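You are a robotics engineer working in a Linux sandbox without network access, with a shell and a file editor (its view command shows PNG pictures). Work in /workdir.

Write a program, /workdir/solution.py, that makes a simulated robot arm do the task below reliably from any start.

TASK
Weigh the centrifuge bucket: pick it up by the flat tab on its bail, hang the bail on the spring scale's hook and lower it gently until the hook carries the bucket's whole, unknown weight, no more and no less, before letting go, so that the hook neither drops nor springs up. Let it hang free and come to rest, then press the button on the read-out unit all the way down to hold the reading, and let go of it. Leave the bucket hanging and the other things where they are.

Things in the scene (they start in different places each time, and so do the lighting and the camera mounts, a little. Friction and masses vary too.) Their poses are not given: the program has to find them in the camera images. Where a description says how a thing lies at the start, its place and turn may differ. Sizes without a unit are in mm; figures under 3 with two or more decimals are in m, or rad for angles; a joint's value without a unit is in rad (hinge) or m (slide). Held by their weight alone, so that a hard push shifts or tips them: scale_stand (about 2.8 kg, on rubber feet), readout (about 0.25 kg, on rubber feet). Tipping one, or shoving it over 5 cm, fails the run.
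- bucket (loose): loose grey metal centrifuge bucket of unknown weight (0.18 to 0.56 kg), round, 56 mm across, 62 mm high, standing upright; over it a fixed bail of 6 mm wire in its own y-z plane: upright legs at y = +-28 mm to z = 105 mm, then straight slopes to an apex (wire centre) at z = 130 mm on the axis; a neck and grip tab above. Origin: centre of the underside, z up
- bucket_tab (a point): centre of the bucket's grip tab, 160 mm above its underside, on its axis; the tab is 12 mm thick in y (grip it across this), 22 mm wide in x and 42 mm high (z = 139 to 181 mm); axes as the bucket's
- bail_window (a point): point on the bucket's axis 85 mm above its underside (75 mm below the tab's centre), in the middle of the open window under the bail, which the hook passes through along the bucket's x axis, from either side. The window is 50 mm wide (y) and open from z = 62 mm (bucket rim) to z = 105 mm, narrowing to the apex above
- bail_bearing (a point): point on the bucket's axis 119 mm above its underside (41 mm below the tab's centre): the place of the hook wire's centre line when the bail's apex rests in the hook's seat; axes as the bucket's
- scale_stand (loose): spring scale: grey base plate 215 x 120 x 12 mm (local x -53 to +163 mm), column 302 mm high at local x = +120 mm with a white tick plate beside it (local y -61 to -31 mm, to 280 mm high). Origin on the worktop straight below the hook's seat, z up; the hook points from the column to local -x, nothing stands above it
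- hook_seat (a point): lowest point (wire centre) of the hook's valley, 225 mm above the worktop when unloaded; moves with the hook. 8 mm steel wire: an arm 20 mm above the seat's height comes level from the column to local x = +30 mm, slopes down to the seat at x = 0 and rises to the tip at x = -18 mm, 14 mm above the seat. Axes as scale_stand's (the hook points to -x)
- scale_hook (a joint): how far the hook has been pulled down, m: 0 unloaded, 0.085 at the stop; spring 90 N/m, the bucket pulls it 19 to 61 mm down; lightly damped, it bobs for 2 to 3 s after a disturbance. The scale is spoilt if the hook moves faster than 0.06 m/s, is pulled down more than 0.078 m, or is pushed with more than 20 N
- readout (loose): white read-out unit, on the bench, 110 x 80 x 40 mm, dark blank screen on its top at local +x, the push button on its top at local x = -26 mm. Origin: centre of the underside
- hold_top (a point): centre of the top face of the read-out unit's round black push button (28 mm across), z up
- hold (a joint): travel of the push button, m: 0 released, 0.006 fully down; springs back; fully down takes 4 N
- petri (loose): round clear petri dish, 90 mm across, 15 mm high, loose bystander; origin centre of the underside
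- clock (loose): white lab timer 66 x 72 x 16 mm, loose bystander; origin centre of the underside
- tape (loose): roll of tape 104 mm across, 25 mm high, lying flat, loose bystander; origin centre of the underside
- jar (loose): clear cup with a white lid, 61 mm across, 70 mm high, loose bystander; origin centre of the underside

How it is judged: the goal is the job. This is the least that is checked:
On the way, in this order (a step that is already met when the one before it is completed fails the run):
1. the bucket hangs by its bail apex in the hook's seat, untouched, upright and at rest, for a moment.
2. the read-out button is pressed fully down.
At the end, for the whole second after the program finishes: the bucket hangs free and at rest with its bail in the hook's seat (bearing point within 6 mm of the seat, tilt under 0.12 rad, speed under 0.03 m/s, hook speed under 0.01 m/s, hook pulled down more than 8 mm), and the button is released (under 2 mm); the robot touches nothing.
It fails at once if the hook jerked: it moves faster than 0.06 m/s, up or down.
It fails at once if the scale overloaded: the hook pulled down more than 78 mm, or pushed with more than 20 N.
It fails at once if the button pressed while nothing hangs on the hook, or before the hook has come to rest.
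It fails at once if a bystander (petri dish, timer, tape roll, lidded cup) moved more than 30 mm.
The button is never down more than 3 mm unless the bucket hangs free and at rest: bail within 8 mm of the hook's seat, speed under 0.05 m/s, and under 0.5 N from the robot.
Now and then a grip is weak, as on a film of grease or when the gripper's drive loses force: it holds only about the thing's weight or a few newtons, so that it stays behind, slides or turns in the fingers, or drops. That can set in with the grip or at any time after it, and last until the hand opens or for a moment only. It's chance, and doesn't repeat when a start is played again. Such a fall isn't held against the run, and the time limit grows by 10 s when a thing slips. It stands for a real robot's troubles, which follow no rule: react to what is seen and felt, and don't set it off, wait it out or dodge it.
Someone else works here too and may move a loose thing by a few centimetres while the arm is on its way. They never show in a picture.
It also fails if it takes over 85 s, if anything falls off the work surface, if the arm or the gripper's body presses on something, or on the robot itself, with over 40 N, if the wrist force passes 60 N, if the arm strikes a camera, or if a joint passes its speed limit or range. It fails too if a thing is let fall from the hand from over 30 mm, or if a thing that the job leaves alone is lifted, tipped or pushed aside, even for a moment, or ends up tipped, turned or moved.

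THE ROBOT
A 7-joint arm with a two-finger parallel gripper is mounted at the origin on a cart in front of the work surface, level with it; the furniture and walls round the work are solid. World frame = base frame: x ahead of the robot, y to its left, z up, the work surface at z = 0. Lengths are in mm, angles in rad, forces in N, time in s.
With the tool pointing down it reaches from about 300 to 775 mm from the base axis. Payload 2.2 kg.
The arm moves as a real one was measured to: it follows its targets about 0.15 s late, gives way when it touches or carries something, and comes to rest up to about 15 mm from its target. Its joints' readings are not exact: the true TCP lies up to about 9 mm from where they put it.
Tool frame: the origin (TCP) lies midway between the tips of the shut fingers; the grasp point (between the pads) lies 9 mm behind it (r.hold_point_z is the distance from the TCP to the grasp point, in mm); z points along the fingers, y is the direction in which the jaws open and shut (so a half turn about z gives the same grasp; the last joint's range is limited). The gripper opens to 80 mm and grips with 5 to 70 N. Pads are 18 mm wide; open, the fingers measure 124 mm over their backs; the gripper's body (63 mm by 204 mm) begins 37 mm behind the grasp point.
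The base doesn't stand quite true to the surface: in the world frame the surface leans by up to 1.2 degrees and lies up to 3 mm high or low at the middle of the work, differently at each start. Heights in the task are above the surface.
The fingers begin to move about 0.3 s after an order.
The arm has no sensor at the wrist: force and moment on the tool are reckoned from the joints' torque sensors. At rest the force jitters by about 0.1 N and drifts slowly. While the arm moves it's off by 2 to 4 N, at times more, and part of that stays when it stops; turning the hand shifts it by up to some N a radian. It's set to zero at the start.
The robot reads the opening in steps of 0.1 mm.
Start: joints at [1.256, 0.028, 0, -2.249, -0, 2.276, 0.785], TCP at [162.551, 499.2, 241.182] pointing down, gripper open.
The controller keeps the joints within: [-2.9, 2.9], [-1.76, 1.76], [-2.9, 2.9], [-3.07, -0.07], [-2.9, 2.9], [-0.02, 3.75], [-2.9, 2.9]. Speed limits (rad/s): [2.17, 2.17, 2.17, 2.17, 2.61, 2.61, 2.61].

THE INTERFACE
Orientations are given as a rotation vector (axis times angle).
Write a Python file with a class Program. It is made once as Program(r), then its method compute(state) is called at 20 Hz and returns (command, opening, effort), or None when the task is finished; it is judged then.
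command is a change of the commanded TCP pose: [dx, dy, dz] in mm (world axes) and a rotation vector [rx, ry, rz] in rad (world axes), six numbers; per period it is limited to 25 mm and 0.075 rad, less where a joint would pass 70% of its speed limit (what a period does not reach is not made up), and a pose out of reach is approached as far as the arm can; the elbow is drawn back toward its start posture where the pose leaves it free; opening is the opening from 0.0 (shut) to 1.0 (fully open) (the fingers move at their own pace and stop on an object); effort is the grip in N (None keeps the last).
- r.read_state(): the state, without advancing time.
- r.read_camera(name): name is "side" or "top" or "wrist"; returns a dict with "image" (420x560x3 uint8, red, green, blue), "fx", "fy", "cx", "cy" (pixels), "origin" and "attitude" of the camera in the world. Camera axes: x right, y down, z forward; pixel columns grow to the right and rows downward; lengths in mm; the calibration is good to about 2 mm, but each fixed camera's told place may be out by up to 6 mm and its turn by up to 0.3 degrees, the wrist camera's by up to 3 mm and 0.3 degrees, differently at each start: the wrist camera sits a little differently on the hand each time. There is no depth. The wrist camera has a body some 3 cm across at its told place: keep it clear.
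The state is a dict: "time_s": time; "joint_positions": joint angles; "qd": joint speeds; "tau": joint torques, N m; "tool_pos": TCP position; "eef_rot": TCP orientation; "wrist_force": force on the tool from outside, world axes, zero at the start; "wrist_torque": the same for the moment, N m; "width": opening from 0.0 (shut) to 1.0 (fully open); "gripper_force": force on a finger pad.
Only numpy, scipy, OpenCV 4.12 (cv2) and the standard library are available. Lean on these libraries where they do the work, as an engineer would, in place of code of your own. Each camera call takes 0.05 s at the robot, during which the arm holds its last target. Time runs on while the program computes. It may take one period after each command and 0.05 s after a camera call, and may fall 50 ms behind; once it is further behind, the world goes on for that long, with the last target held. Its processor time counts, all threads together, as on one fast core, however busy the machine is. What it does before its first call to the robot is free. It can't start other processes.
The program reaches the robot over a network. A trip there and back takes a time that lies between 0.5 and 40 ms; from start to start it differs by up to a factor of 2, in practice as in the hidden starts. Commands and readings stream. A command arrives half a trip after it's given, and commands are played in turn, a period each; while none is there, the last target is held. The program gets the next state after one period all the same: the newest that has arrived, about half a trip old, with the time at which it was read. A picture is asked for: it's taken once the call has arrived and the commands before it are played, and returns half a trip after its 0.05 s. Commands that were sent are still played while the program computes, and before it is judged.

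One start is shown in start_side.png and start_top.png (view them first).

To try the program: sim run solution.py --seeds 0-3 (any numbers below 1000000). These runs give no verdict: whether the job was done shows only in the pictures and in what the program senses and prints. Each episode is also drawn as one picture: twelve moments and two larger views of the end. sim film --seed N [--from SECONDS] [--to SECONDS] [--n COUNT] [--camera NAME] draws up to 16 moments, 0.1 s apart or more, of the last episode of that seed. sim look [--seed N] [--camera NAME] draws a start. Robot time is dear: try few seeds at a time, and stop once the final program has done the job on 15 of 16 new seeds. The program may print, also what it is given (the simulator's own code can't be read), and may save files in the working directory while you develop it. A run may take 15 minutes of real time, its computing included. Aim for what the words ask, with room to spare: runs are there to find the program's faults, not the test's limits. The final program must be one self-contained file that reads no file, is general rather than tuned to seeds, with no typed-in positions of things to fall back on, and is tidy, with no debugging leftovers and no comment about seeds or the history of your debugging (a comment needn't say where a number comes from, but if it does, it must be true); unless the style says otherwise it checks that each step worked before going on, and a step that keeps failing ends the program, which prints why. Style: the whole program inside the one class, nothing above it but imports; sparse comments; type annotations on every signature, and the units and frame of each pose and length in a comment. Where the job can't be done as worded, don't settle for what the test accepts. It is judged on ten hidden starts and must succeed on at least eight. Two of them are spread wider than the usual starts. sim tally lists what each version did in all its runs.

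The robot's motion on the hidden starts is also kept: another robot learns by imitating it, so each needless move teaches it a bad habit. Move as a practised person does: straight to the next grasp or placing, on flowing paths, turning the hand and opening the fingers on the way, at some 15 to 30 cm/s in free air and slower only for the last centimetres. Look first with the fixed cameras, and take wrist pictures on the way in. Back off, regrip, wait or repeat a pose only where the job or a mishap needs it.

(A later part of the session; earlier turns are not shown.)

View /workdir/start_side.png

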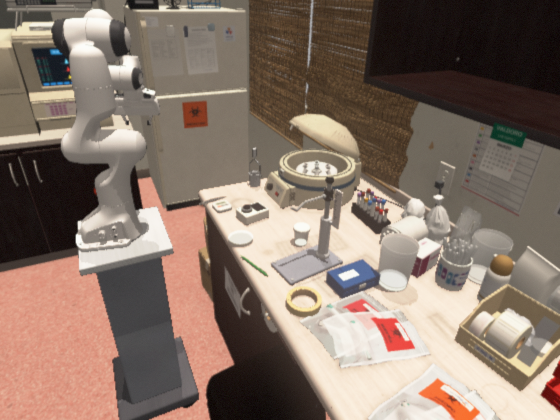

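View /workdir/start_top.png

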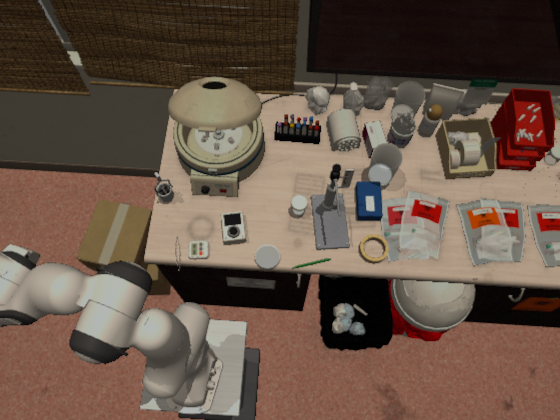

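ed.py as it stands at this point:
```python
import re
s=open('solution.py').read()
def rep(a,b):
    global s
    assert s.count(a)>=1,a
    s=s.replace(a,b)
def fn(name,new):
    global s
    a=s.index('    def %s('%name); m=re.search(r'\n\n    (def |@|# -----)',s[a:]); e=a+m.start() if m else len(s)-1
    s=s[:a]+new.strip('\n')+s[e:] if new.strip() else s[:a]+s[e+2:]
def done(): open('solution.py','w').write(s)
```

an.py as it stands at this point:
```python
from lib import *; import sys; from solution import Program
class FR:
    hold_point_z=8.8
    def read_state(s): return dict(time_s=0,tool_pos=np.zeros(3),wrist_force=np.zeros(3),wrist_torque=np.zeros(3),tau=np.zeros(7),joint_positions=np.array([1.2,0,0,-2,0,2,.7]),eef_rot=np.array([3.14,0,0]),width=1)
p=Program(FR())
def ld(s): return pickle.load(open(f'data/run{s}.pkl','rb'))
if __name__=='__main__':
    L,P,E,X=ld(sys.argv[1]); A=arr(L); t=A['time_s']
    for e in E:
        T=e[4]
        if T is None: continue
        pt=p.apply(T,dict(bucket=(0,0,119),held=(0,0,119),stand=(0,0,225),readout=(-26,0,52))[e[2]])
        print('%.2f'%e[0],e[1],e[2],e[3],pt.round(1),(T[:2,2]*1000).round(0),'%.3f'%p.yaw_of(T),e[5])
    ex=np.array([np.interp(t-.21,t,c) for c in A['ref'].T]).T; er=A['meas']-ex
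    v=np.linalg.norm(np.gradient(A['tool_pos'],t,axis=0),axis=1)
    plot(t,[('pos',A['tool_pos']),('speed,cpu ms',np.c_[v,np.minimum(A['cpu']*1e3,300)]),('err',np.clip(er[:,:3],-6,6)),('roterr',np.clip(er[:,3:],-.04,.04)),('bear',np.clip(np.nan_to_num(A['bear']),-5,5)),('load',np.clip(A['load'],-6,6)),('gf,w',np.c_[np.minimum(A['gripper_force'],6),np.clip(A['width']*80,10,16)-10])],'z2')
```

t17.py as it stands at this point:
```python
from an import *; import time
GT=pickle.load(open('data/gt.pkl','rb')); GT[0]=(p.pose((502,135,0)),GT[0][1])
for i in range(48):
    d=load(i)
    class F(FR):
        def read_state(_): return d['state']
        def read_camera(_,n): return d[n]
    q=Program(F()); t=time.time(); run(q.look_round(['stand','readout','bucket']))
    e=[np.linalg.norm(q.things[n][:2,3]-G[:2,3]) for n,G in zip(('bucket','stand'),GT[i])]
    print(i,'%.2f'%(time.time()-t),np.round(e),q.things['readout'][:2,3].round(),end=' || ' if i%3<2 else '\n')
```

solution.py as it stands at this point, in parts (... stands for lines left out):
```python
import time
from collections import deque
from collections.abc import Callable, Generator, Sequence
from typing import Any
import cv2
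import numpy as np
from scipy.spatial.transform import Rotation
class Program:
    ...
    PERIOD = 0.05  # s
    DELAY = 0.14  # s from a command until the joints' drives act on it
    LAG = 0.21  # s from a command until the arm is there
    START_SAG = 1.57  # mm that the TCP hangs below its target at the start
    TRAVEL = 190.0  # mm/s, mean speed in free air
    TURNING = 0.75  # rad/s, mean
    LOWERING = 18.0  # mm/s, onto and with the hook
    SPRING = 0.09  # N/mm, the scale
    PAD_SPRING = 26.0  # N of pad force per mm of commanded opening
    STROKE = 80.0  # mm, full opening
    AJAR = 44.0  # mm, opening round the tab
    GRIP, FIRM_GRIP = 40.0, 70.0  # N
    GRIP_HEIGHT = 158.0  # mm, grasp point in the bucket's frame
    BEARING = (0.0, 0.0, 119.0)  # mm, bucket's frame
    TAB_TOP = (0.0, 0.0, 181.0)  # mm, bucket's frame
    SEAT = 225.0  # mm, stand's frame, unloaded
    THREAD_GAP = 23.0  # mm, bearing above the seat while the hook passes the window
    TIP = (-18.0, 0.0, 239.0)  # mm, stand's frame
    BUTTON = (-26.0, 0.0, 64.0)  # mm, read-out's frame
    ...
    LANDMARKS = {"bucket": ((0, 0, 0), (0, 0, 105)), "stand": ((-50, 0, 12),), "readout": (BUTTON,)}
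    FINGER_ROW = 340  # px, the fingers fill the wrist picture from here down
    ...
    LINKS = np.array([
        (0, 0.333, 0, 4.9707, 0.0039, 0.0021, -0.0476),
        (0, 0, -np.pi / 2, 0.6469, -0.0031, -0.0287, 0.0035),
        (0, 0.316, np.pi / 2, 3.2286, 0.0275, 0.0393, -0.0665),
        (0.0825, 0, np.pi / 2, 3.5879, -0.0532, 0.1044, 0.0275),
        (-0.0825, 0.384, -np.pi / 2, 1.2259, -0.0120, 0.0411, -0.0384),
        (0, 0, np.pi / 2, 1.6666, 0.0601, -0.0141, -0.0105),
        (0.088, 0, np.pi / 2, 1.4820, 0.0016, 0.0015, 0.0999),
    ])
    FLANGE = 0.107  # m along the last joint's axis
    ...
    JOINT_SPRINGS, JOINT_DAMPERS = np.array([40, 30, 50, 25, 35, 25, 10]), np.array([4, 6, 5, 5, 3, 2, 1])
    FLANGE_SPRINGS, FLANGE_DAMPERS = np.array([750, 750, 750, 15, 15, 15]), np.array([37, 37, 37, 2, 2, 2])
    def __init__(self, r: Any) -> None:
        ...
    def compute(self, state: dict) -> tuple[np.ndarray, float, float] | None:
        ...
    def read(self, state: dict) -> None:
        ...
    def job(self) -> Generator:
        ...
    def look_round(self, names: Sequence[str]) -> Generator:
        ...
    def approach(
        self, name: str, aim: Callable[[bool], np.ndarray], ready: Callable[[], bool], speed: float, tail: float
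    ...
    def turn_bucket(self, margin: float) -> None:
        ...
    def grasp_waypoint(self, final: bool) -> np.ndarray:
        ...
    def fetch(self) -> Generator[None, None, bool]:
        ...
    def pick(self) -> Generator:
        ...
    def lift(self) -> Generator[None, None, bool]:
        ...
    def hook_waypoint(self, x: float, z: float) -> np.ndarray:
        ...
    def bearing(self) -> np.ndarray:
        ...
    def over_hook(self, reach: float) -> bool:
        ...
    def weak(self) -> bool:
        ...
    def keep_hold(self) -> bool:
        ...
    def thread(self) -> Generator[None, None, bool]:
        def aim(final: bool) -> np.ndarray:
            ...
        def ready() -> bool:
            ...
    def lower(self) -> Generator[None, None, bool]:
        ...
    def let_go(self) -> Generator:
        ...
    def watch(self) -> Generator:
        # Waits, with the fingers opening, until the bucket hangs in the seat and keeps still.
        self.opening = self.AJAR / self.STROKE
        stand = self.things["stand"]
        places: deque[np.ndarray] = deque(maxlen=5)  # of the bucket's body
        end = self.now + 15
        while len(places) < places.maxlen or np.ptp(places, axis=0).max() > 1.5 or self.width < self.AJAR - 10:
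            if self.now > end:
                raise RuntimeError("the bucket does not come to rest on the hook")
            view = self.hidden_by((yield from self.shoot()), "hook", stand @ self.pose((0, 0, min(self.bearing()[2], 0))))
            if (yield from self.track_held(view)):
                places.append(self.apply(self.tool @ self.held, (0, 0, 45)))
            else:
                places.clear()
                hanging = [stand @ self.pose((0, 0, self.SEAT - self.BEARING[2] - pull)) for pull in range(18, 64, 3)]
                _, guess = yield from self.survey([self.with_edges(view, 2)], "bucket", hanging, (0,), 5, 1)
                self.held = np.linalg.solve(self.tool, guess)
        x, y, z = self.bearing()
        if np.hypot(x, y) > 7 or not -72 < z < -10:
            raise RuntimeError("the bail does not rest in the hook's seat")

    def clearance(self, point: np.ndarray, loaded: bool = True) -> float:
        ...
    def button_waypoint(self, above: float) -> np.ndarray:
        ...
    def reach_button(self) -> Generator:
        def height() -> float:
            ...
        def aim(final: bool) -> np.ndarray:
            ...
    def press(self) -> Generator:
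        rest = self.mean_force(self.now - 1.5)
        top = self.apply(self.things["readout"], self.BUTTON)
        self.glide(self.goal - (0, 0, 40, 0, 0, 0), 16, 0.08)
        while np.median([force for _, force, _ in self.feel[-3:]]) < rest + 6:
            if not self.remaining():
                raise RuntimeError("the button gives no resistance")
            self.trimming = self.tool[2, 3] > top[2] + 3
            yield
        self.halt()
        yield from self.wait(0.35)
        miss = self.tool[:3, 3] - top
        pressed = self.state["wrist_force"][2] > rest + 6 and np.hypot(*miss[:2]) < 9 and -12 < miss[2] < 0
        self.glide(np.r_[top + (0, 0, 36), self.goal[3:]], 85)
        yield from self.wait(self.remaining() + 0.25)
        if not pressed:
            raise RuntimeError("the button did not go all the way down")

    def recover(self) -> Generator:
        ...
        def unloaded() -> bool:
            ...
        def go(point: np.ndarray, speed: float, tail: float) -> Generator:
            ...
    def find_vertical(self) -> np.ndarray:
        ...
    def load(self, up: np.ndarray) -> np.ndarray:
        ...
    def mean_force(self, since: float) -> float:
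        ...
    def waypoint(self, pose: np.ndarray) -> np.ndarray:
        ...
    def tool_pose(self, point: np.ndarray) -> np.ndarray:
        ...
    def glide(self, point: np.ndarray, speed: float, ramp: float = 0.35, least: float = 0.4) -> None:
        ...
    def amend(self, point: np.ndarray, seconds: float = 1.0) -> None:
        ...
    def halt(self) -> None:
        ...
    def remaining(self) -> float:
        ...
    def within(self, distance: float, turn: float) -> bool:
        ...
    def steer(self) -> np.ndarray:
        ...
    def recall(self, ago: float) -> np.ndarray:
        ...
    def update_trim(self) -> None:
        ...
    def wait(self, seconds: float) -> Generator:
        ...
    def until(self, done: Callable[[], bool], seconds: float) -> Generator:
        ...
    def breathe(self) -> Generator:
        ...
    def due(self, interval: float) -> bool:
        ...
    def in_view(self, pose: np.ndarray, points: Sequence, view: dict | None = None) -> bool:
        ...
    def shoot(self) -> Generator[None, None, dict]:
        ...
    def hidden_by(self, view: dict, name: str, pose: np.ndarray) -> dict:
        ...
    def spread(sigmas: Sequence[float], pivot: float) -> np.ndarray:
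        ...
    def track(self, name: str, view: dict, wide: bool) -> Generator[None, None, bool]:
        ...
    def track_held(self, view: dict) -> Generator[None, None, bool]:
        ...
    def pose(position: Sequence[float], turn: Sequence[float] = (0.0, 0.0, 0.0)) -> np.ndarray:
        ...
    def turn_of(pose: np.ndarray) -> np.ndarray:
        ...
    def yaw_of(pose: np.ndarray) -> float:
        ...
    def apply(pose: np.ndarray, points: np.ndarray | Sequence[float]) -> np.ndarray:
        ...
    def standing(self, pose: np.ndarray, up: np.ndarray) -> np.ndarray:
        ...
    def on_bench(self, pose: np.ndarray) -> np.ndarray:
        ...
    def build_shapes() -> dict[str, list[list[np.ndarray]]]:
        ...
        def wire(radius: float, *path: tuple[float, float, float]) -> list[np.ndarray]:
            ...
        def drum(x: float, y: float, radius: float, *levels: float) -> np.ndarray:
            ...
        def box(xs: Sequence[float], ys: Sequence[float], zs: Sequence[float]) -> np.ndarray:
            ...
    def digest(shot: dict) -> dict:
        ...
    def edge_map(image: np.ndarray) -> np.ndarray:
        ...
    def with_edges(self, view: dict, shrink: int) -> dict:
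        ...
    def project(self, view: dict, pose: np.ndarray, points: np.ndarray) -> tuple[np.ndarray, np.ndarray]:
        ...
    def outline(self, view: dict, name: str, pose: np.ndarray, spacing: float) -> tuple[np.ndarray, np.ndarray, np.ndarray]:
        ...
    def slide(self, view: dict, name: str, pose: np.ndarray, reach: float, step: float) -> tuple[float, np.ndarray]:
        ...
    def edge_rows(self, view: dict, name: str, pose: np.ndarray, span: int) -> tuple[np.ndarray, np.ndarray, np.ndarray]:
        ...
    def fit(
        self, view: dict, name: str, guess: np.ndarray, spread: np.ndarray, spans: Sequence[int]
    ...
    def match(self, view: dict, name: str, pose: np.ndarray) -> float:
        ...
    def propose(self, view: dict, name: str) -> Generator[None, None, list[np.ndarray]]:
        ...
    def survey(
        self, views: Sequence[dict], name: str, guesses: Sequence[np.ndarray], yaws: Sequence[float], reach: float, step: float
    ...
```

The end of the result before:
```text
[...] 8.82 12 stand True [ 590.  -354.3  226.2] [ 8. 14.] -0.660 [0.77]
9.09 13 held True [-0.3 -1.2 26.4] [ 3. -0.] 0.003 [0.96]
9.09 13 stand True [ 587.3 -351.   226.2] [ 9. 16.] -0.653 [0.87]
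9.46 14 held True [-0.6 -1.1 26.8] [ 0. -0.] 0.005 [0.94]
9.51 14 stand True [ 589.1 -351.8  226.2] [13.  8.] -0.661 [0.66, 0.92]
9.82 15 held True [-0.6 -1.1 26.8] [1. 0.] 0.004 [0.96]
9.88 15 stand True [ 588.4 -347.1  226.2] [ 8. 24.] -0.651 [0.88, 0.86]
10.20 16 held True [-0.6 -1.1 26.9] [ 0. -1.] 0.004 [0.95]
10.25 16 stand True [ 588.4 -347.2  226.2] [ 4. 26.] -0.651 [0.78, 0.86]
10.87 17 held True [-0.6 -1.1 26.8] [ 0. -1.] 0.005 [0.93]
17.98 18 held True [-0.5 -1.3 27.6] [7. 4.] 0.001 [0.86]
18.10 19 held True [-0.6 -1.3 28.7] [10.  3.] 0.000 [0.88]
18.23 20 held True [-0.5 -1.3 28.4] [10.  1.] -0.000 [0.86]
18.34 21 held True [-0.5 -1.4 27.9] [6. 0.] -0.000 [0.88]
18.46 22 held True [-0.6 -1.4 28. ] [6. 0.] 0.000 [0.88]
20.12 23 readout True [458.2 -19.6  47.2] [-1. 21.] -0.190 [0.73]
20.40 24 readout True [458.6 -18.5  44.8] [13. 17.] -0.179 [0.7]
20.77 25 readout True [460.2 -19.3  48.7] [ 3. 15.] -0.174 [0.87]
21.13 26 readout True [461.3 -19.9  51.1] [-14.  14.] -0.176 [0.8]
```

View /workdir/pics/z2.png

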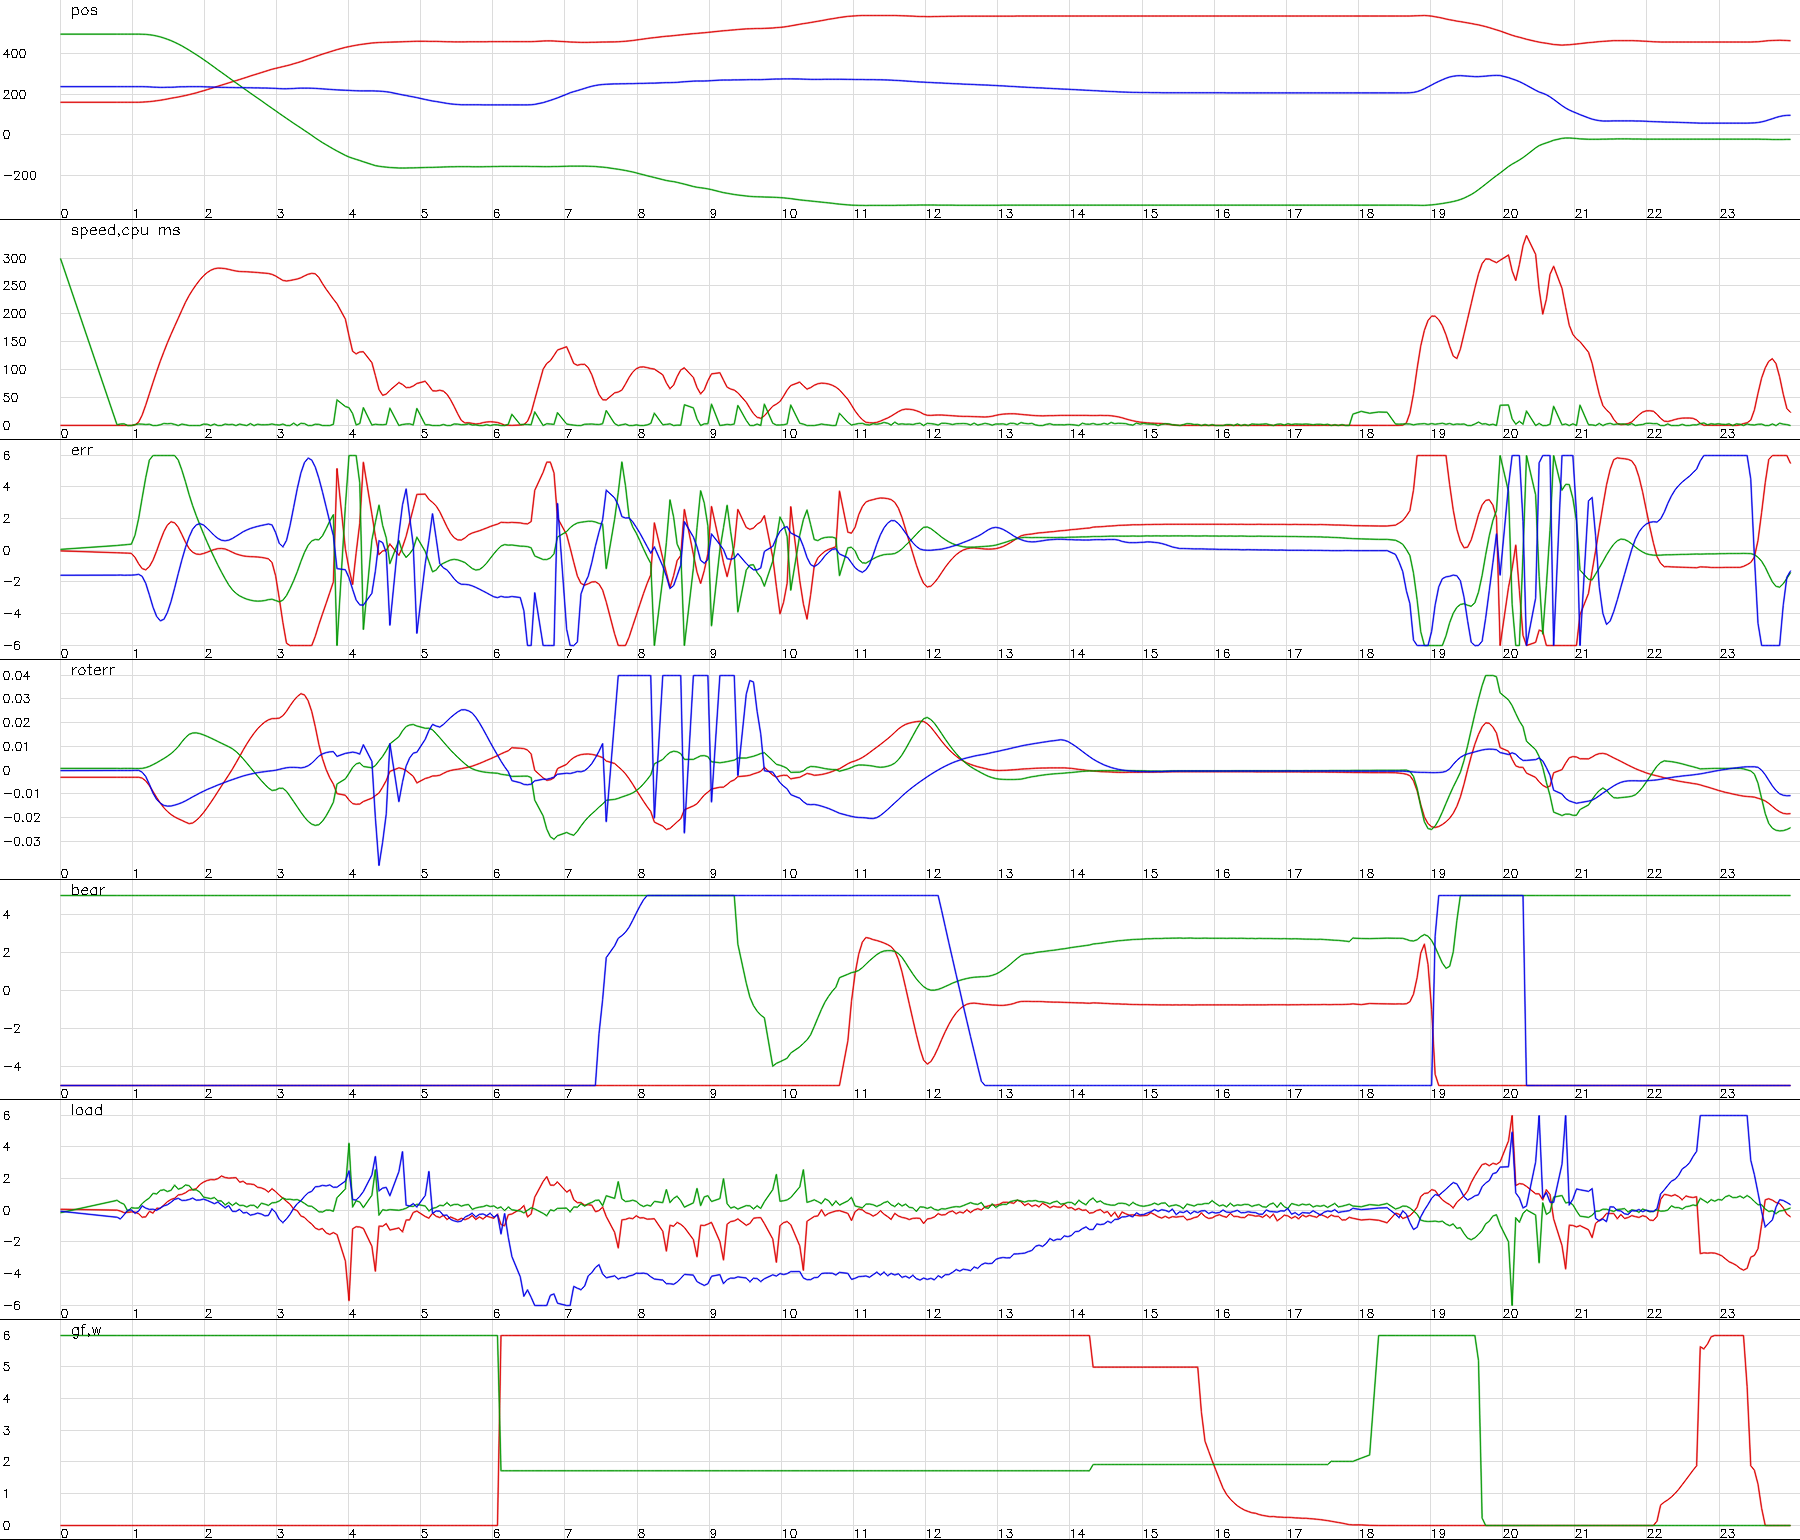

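```bash
cd /workdir && cat > e3.py <<'E'
from ed import *
rep('''        stand = self.things["stand"]
        places:''','''        stand, released = self.things["stand"], self.bearing()[2]
        places:''')
rep('''            raise RuntimeError("the bail does not rest in the hook's seat")
''','''            raise RuntimeError("the bail does not rest in the hook's seat")
        print(f"The bucket weighs {-z * self.SPRING:.1f} N and moved {z - released:+.1f} mm in height when let go.")
''')
rep('''            raise RuntimeError("the button did not go all the way down")
''','''            raise RuntimeError("the button did not go all the way down")
        print("The reading is held.")
''')
done()
E
python3 e3.py; python3 -c "import an" && sim run solution.py --seeds 200-207
```

```text
seed 200: ran (24.11 s, 0.45 s of it while the program computed)
  peaks (forces smoothed over 0.04 s; joint_speed as a share of its limit): {'wrist_N': 11.45, 'joint_speed': 0.4}
  printed:
    The bucket weighs 4.5 N and moved +0.8 mm in height when let go.
    The reading is held.
seed 201: ran (27.19 s, 0.47 s of it while the program computed)
  peaks (forces smoothed over 0.04 s; joint_speed as a share of its limit): {'wrist_N': 16.1, 'joint_speed': 0.38}
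  printed:
    The bucket weighs 5.1 N and moved -0.1 mm in height when let go.
    The reading is held.
seed 202: ran (22.73 s, 0.47 s of it while the program computed)
  peaks (forces smoothed over 0.04 s; joint_speed as a share of its limit): {'wrist_N': 10.65, 'joint_speed': 0.57}
  printed:
    The bucket weighs 2.6 N and moved -0.7 mm in height when let go.
    The reading is held.
seed 203: ran (25.72 s, 0.47 s of it while the program computed)
  peaks (forces smoothed over 0.04 s; joint_speed as a share of its limit): {'wrist_N': 15.01, 'joint_speed': 0.28}; upsets: ['bucket was moved 23 mm at 4.9 s']
  printed:
    The bucket weighs 2.5 N and moved +0.1 mm in height when let go.
    The reading is held.
seed 204: ran (24.28 s, 0.49 s of it while the program computed)
  peaks (forces smoothed over 0.04 s; joint_speed as a share of its limit): {'wrist_N': 15.47, 'joint_speed': 0.32}
  printed:
    The bucket weighs 3.1 N and moved -0.3 mm in height when let go.
    The reading is held.
seed 205: ran (26.72 s, 0.47 s of it while the program computed)
  peaks (forces smoothed over 0.04 s; joint_speed as a share of its limit): {'wrist_N': 16.53, 'joint_speed': 0.32}; upsets: ['bucket was moved 21 mm at 3.9 s']
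  printed:
    The bucket weighs 3.4 N and moved -0.2 mm in height when let go.
    The reading is held.
seed 206: ran (24.43 s, 0.54 s of it while the program computed)
  peaks (forces smoothed over 0.04 s; joint_speed as a share of its limit): {'wrist_N': 9.97, 'joint_speed': 0.37}; upsets: ['bucket was moved 22 mm at 4.0 s']
  printed:
    The bucket weighs 4.9 N and moved -0.2 mm in height when let go.
    The reading is held.
seed 207: stopped at 7.74 s: the arm or the gripper's body pressed on something with over 40 N (gripper body/arm wrist3 on centrifuge_c14) (7.74 s, 0.48 s of it while the program computed)
  peaks (forces smoothed over 0.04 s; joint_speed as a share of its limit): {'wrist_N': 41.09, 'joint_speed': 0.5}; upsets: ['bucket was moved 16 mm at 2.7 s']
seed 200 drawn, picture: /workdir/pics/film_91_200.png
seed 201 drawn, picture: /workdir/pics/film_91_201.png
seed 202 drawn, picture: /workdir/pics/film_91_202.png
seed 203 drawn, picture: /workdir/pics/film_91_203.png
seed 204 drawn, picture: /workdir/pics/film_91_204.png
seed 205 drawn, picture: /workdir/pics/film_91_205.png
seed 206 drawn, picture: /workdir/pics/film_91_206.png
seed 207 drawn, picture: /workdir/pics/film_91_207.png
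8 run
```

View /workdir/pics/film_91_207.png

```bash
cd /workdir && sim film --seed 207 --from 3 --to 7.7 --n 12 --camera wrist; sim film --seed 207 --from 3 --to 7.7 --n 6 --camera top
```

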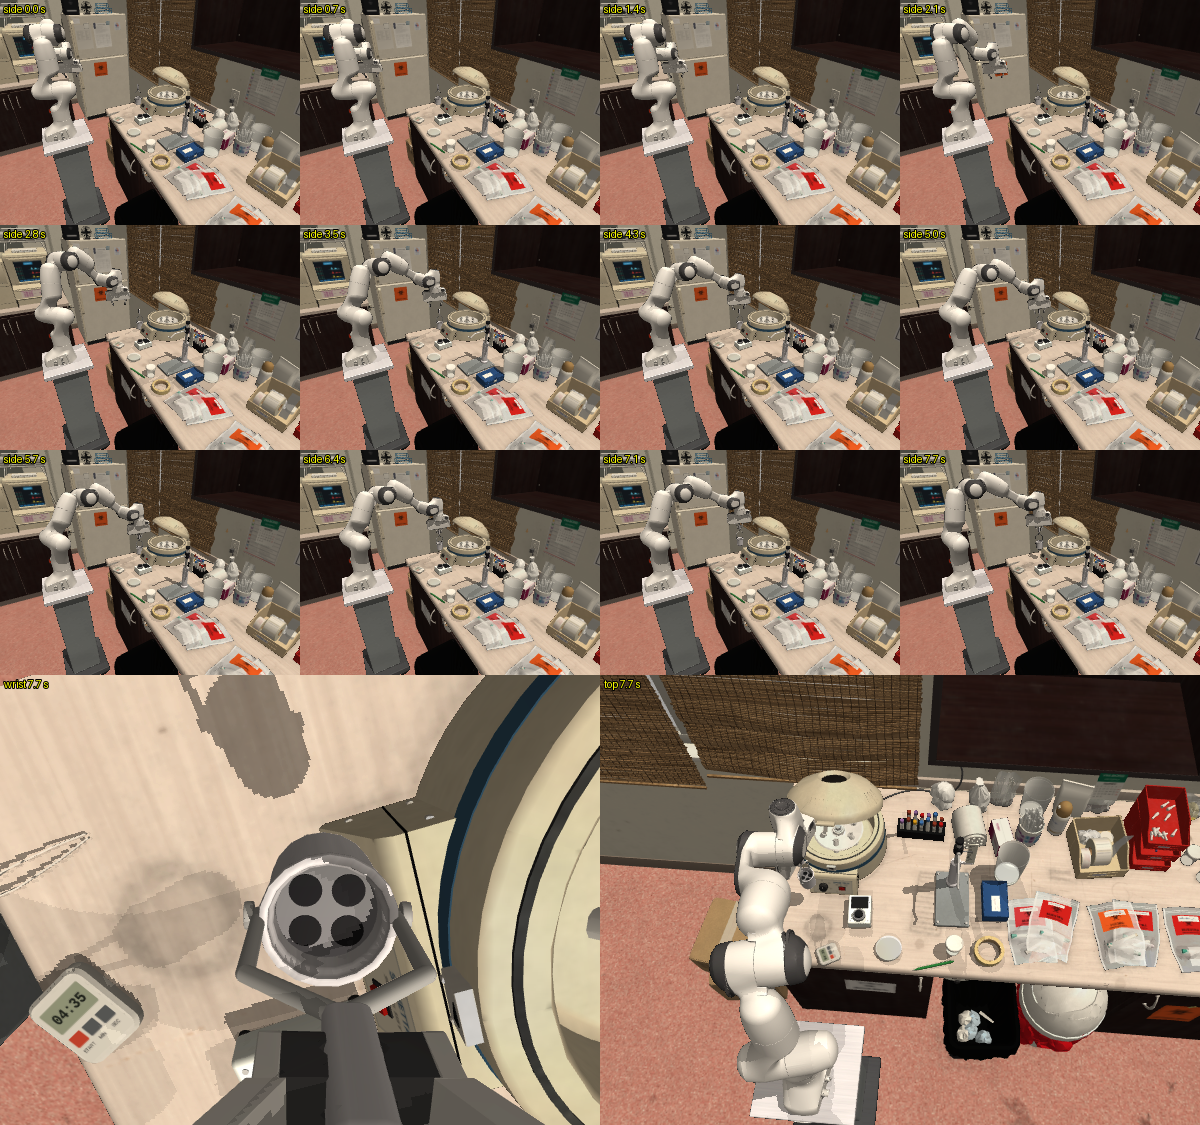

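```text
picture: /workdir/pics/part_0_207.png
picture: /workdir/pics/part_1_207.png
```

```bash
cd /workdir && python3 -c "
from an import *
d=load(46)
def z(c,x,y,w,h,k=5):
    im=cv2.resize(d[c]['image'][y:y+h,x:x+w],None,fx=k,fy=k,interpolation=cv2.INTER_CUBIC)
    for u in range(0,w,10): cv2.putText(im,str(x+u),(u*k,10),0,.35,(255,255,0)); cv2.line(im,(u*k+2,0),(u*k+2,h*k),(0,255,255),1) if u%20==0 else 0
    for v in range(0,h,10): cv2.putText(im,str(y+v),(0,v*k+5),0,.35,(255,255,0)); cv2.line(im,(0,v*k+2),(w*k,v*k+2),(0,255,255),1) if v%20==0 else 0
    return im
save(np.hstack([z('top',140,70,160,160),z('side',210,90,160,160)]))
for c in ('top','side'): print(d[c]['origin'])
GT=pickle.load(open('data/gt.pkl','rb'))
print(np.array([np.r_[GT[i][0][:2,3],p.yaw_of(GT[i][0]),GT[i][1][:2,3],p.yaw_of(GT[i][1])] for i in range(1,48)]).round(1))
save(grid([ortho(load(i)['top'],100,400,1100,-500,400,2) for i in (1,5,8,9,20,30,45,46)],4),'z2')
"
```

View /workdir/pics/z.png

View /workdir/pics/z2.png

View /workdir/pics/part_1_207.png

```text
[-190.14  -261.175 1690.755]
[  -11.896 -1262.86    804.077]
[[ 539.5  170.5    0.3  560.  -294.    -0.1]
 [ 545.5  188.    -2.6  576.  -310.    -0.1]
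 [ 555.   156.     2.4  552.  -346.     0.1]
 [ 440.5  179.     1.6  532.  -366.     0. ]
 [ 572.5 -141.     2.1  500.  -358.     0.4]
 [ 519.  -111.     2.1  556.  -386.     0.3]
 [ 477.   -27.     1.3  656.  -298.     0.1]
 [ 534.    -3.    -2.4  480.  -422.     0.1]
 [ 537.    -3.     2.1  516.  -358.     0.2]
 [ 615.5  155.5    0.3  572.  -394.    -0.3]
 [ 525.   -24.     1.3  636.  -254.    -0.4]
 [ 501.    27.    -1.3  572.  -246.    -0.5]
 [ 528.5 -216.    -1.3  564.  -338.     0.4]
 [ 443.5  -12.    -1.3  568.  -366.    -0.2]
 [ 456.  -152.5   -2.4  528.  -330.    -0.4]
 [ 533.5   80.5    2.6  588.  -366.     0.1]
 [ 530.5 -126.    -2.4  576.  -390.    -0. ]
 [ 504.    -9.     1.3  484.  -342.    -0.4]
 [ 510.  -171.     1.   632.  -314.    -0. ]
 [ 474.5 -189.     1.   556.  -406.     0.2]
 [ 441.   198.     2.6  580.  -342.     0. ]
 [ 534.   -95.5    1.   564.  -342.    -0.2]
 [ 530.5   21.    -2.6  564.  -386.    -0.4]
 [ 480.   174.    -2.4  616.  -350.    -0.2]
 [ 512.5  134.5   -2.6  504.  -322.    -0.1]
 [ 510.  -198.     0.3  596.  -306.     0.4]
 [ 453.   -12.    -2.4  572.  -370.     0.6]
 [ 618.   159.     1.3  504.  -322.     0. ]
 [ 477.    51.     1.6  492.  -386.     0.2]
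 [ 486.  -156.    -1.3  528.  -406.    -0.1]
 [ 537.   -27.5    2.1  576.  -386.     0.3]
 [ 554.  -171.     2.6  616.  -310.     0.3]
 [ 566.5  162.     2.9  508.  -350.    -0. ]
 [ 546.5 -114.     1.   532.  -402.    -0. ]
 [ 525.  -213.5   -1.3  544.  -402.     0. ]
 [ 534.    27.     0.   596.  -358.     0.4]
 [ 429.    30.     2.9  640.  -310.    -0.2]
 [ 504.  -212.5    1.6  572.  -410.     0. ]
 [ 504.5  -39.     1.3  600.  -342.     0. ]
 [ 444.   -63.     1.3  556.  -290.    -0.2]
 [ 389.  -157.5   -2.9  584.  -354.    -0. ]
 [ 594.  -153.     2.6  572.  -434.     0. ]
 [ 489.5  107.    -2.6  532.  -390.     0. ]
 [ 560.5  146.5    2.4  580.  -286.     0.1]
 [ 593.5 -167.5    1.3  504.  -466.     0.4]
 [ 564.5  135.     2.9  508.  -386.    -0. ]
 [ 525.    47.5    2.6  596.  -354.    -0.1]]
```

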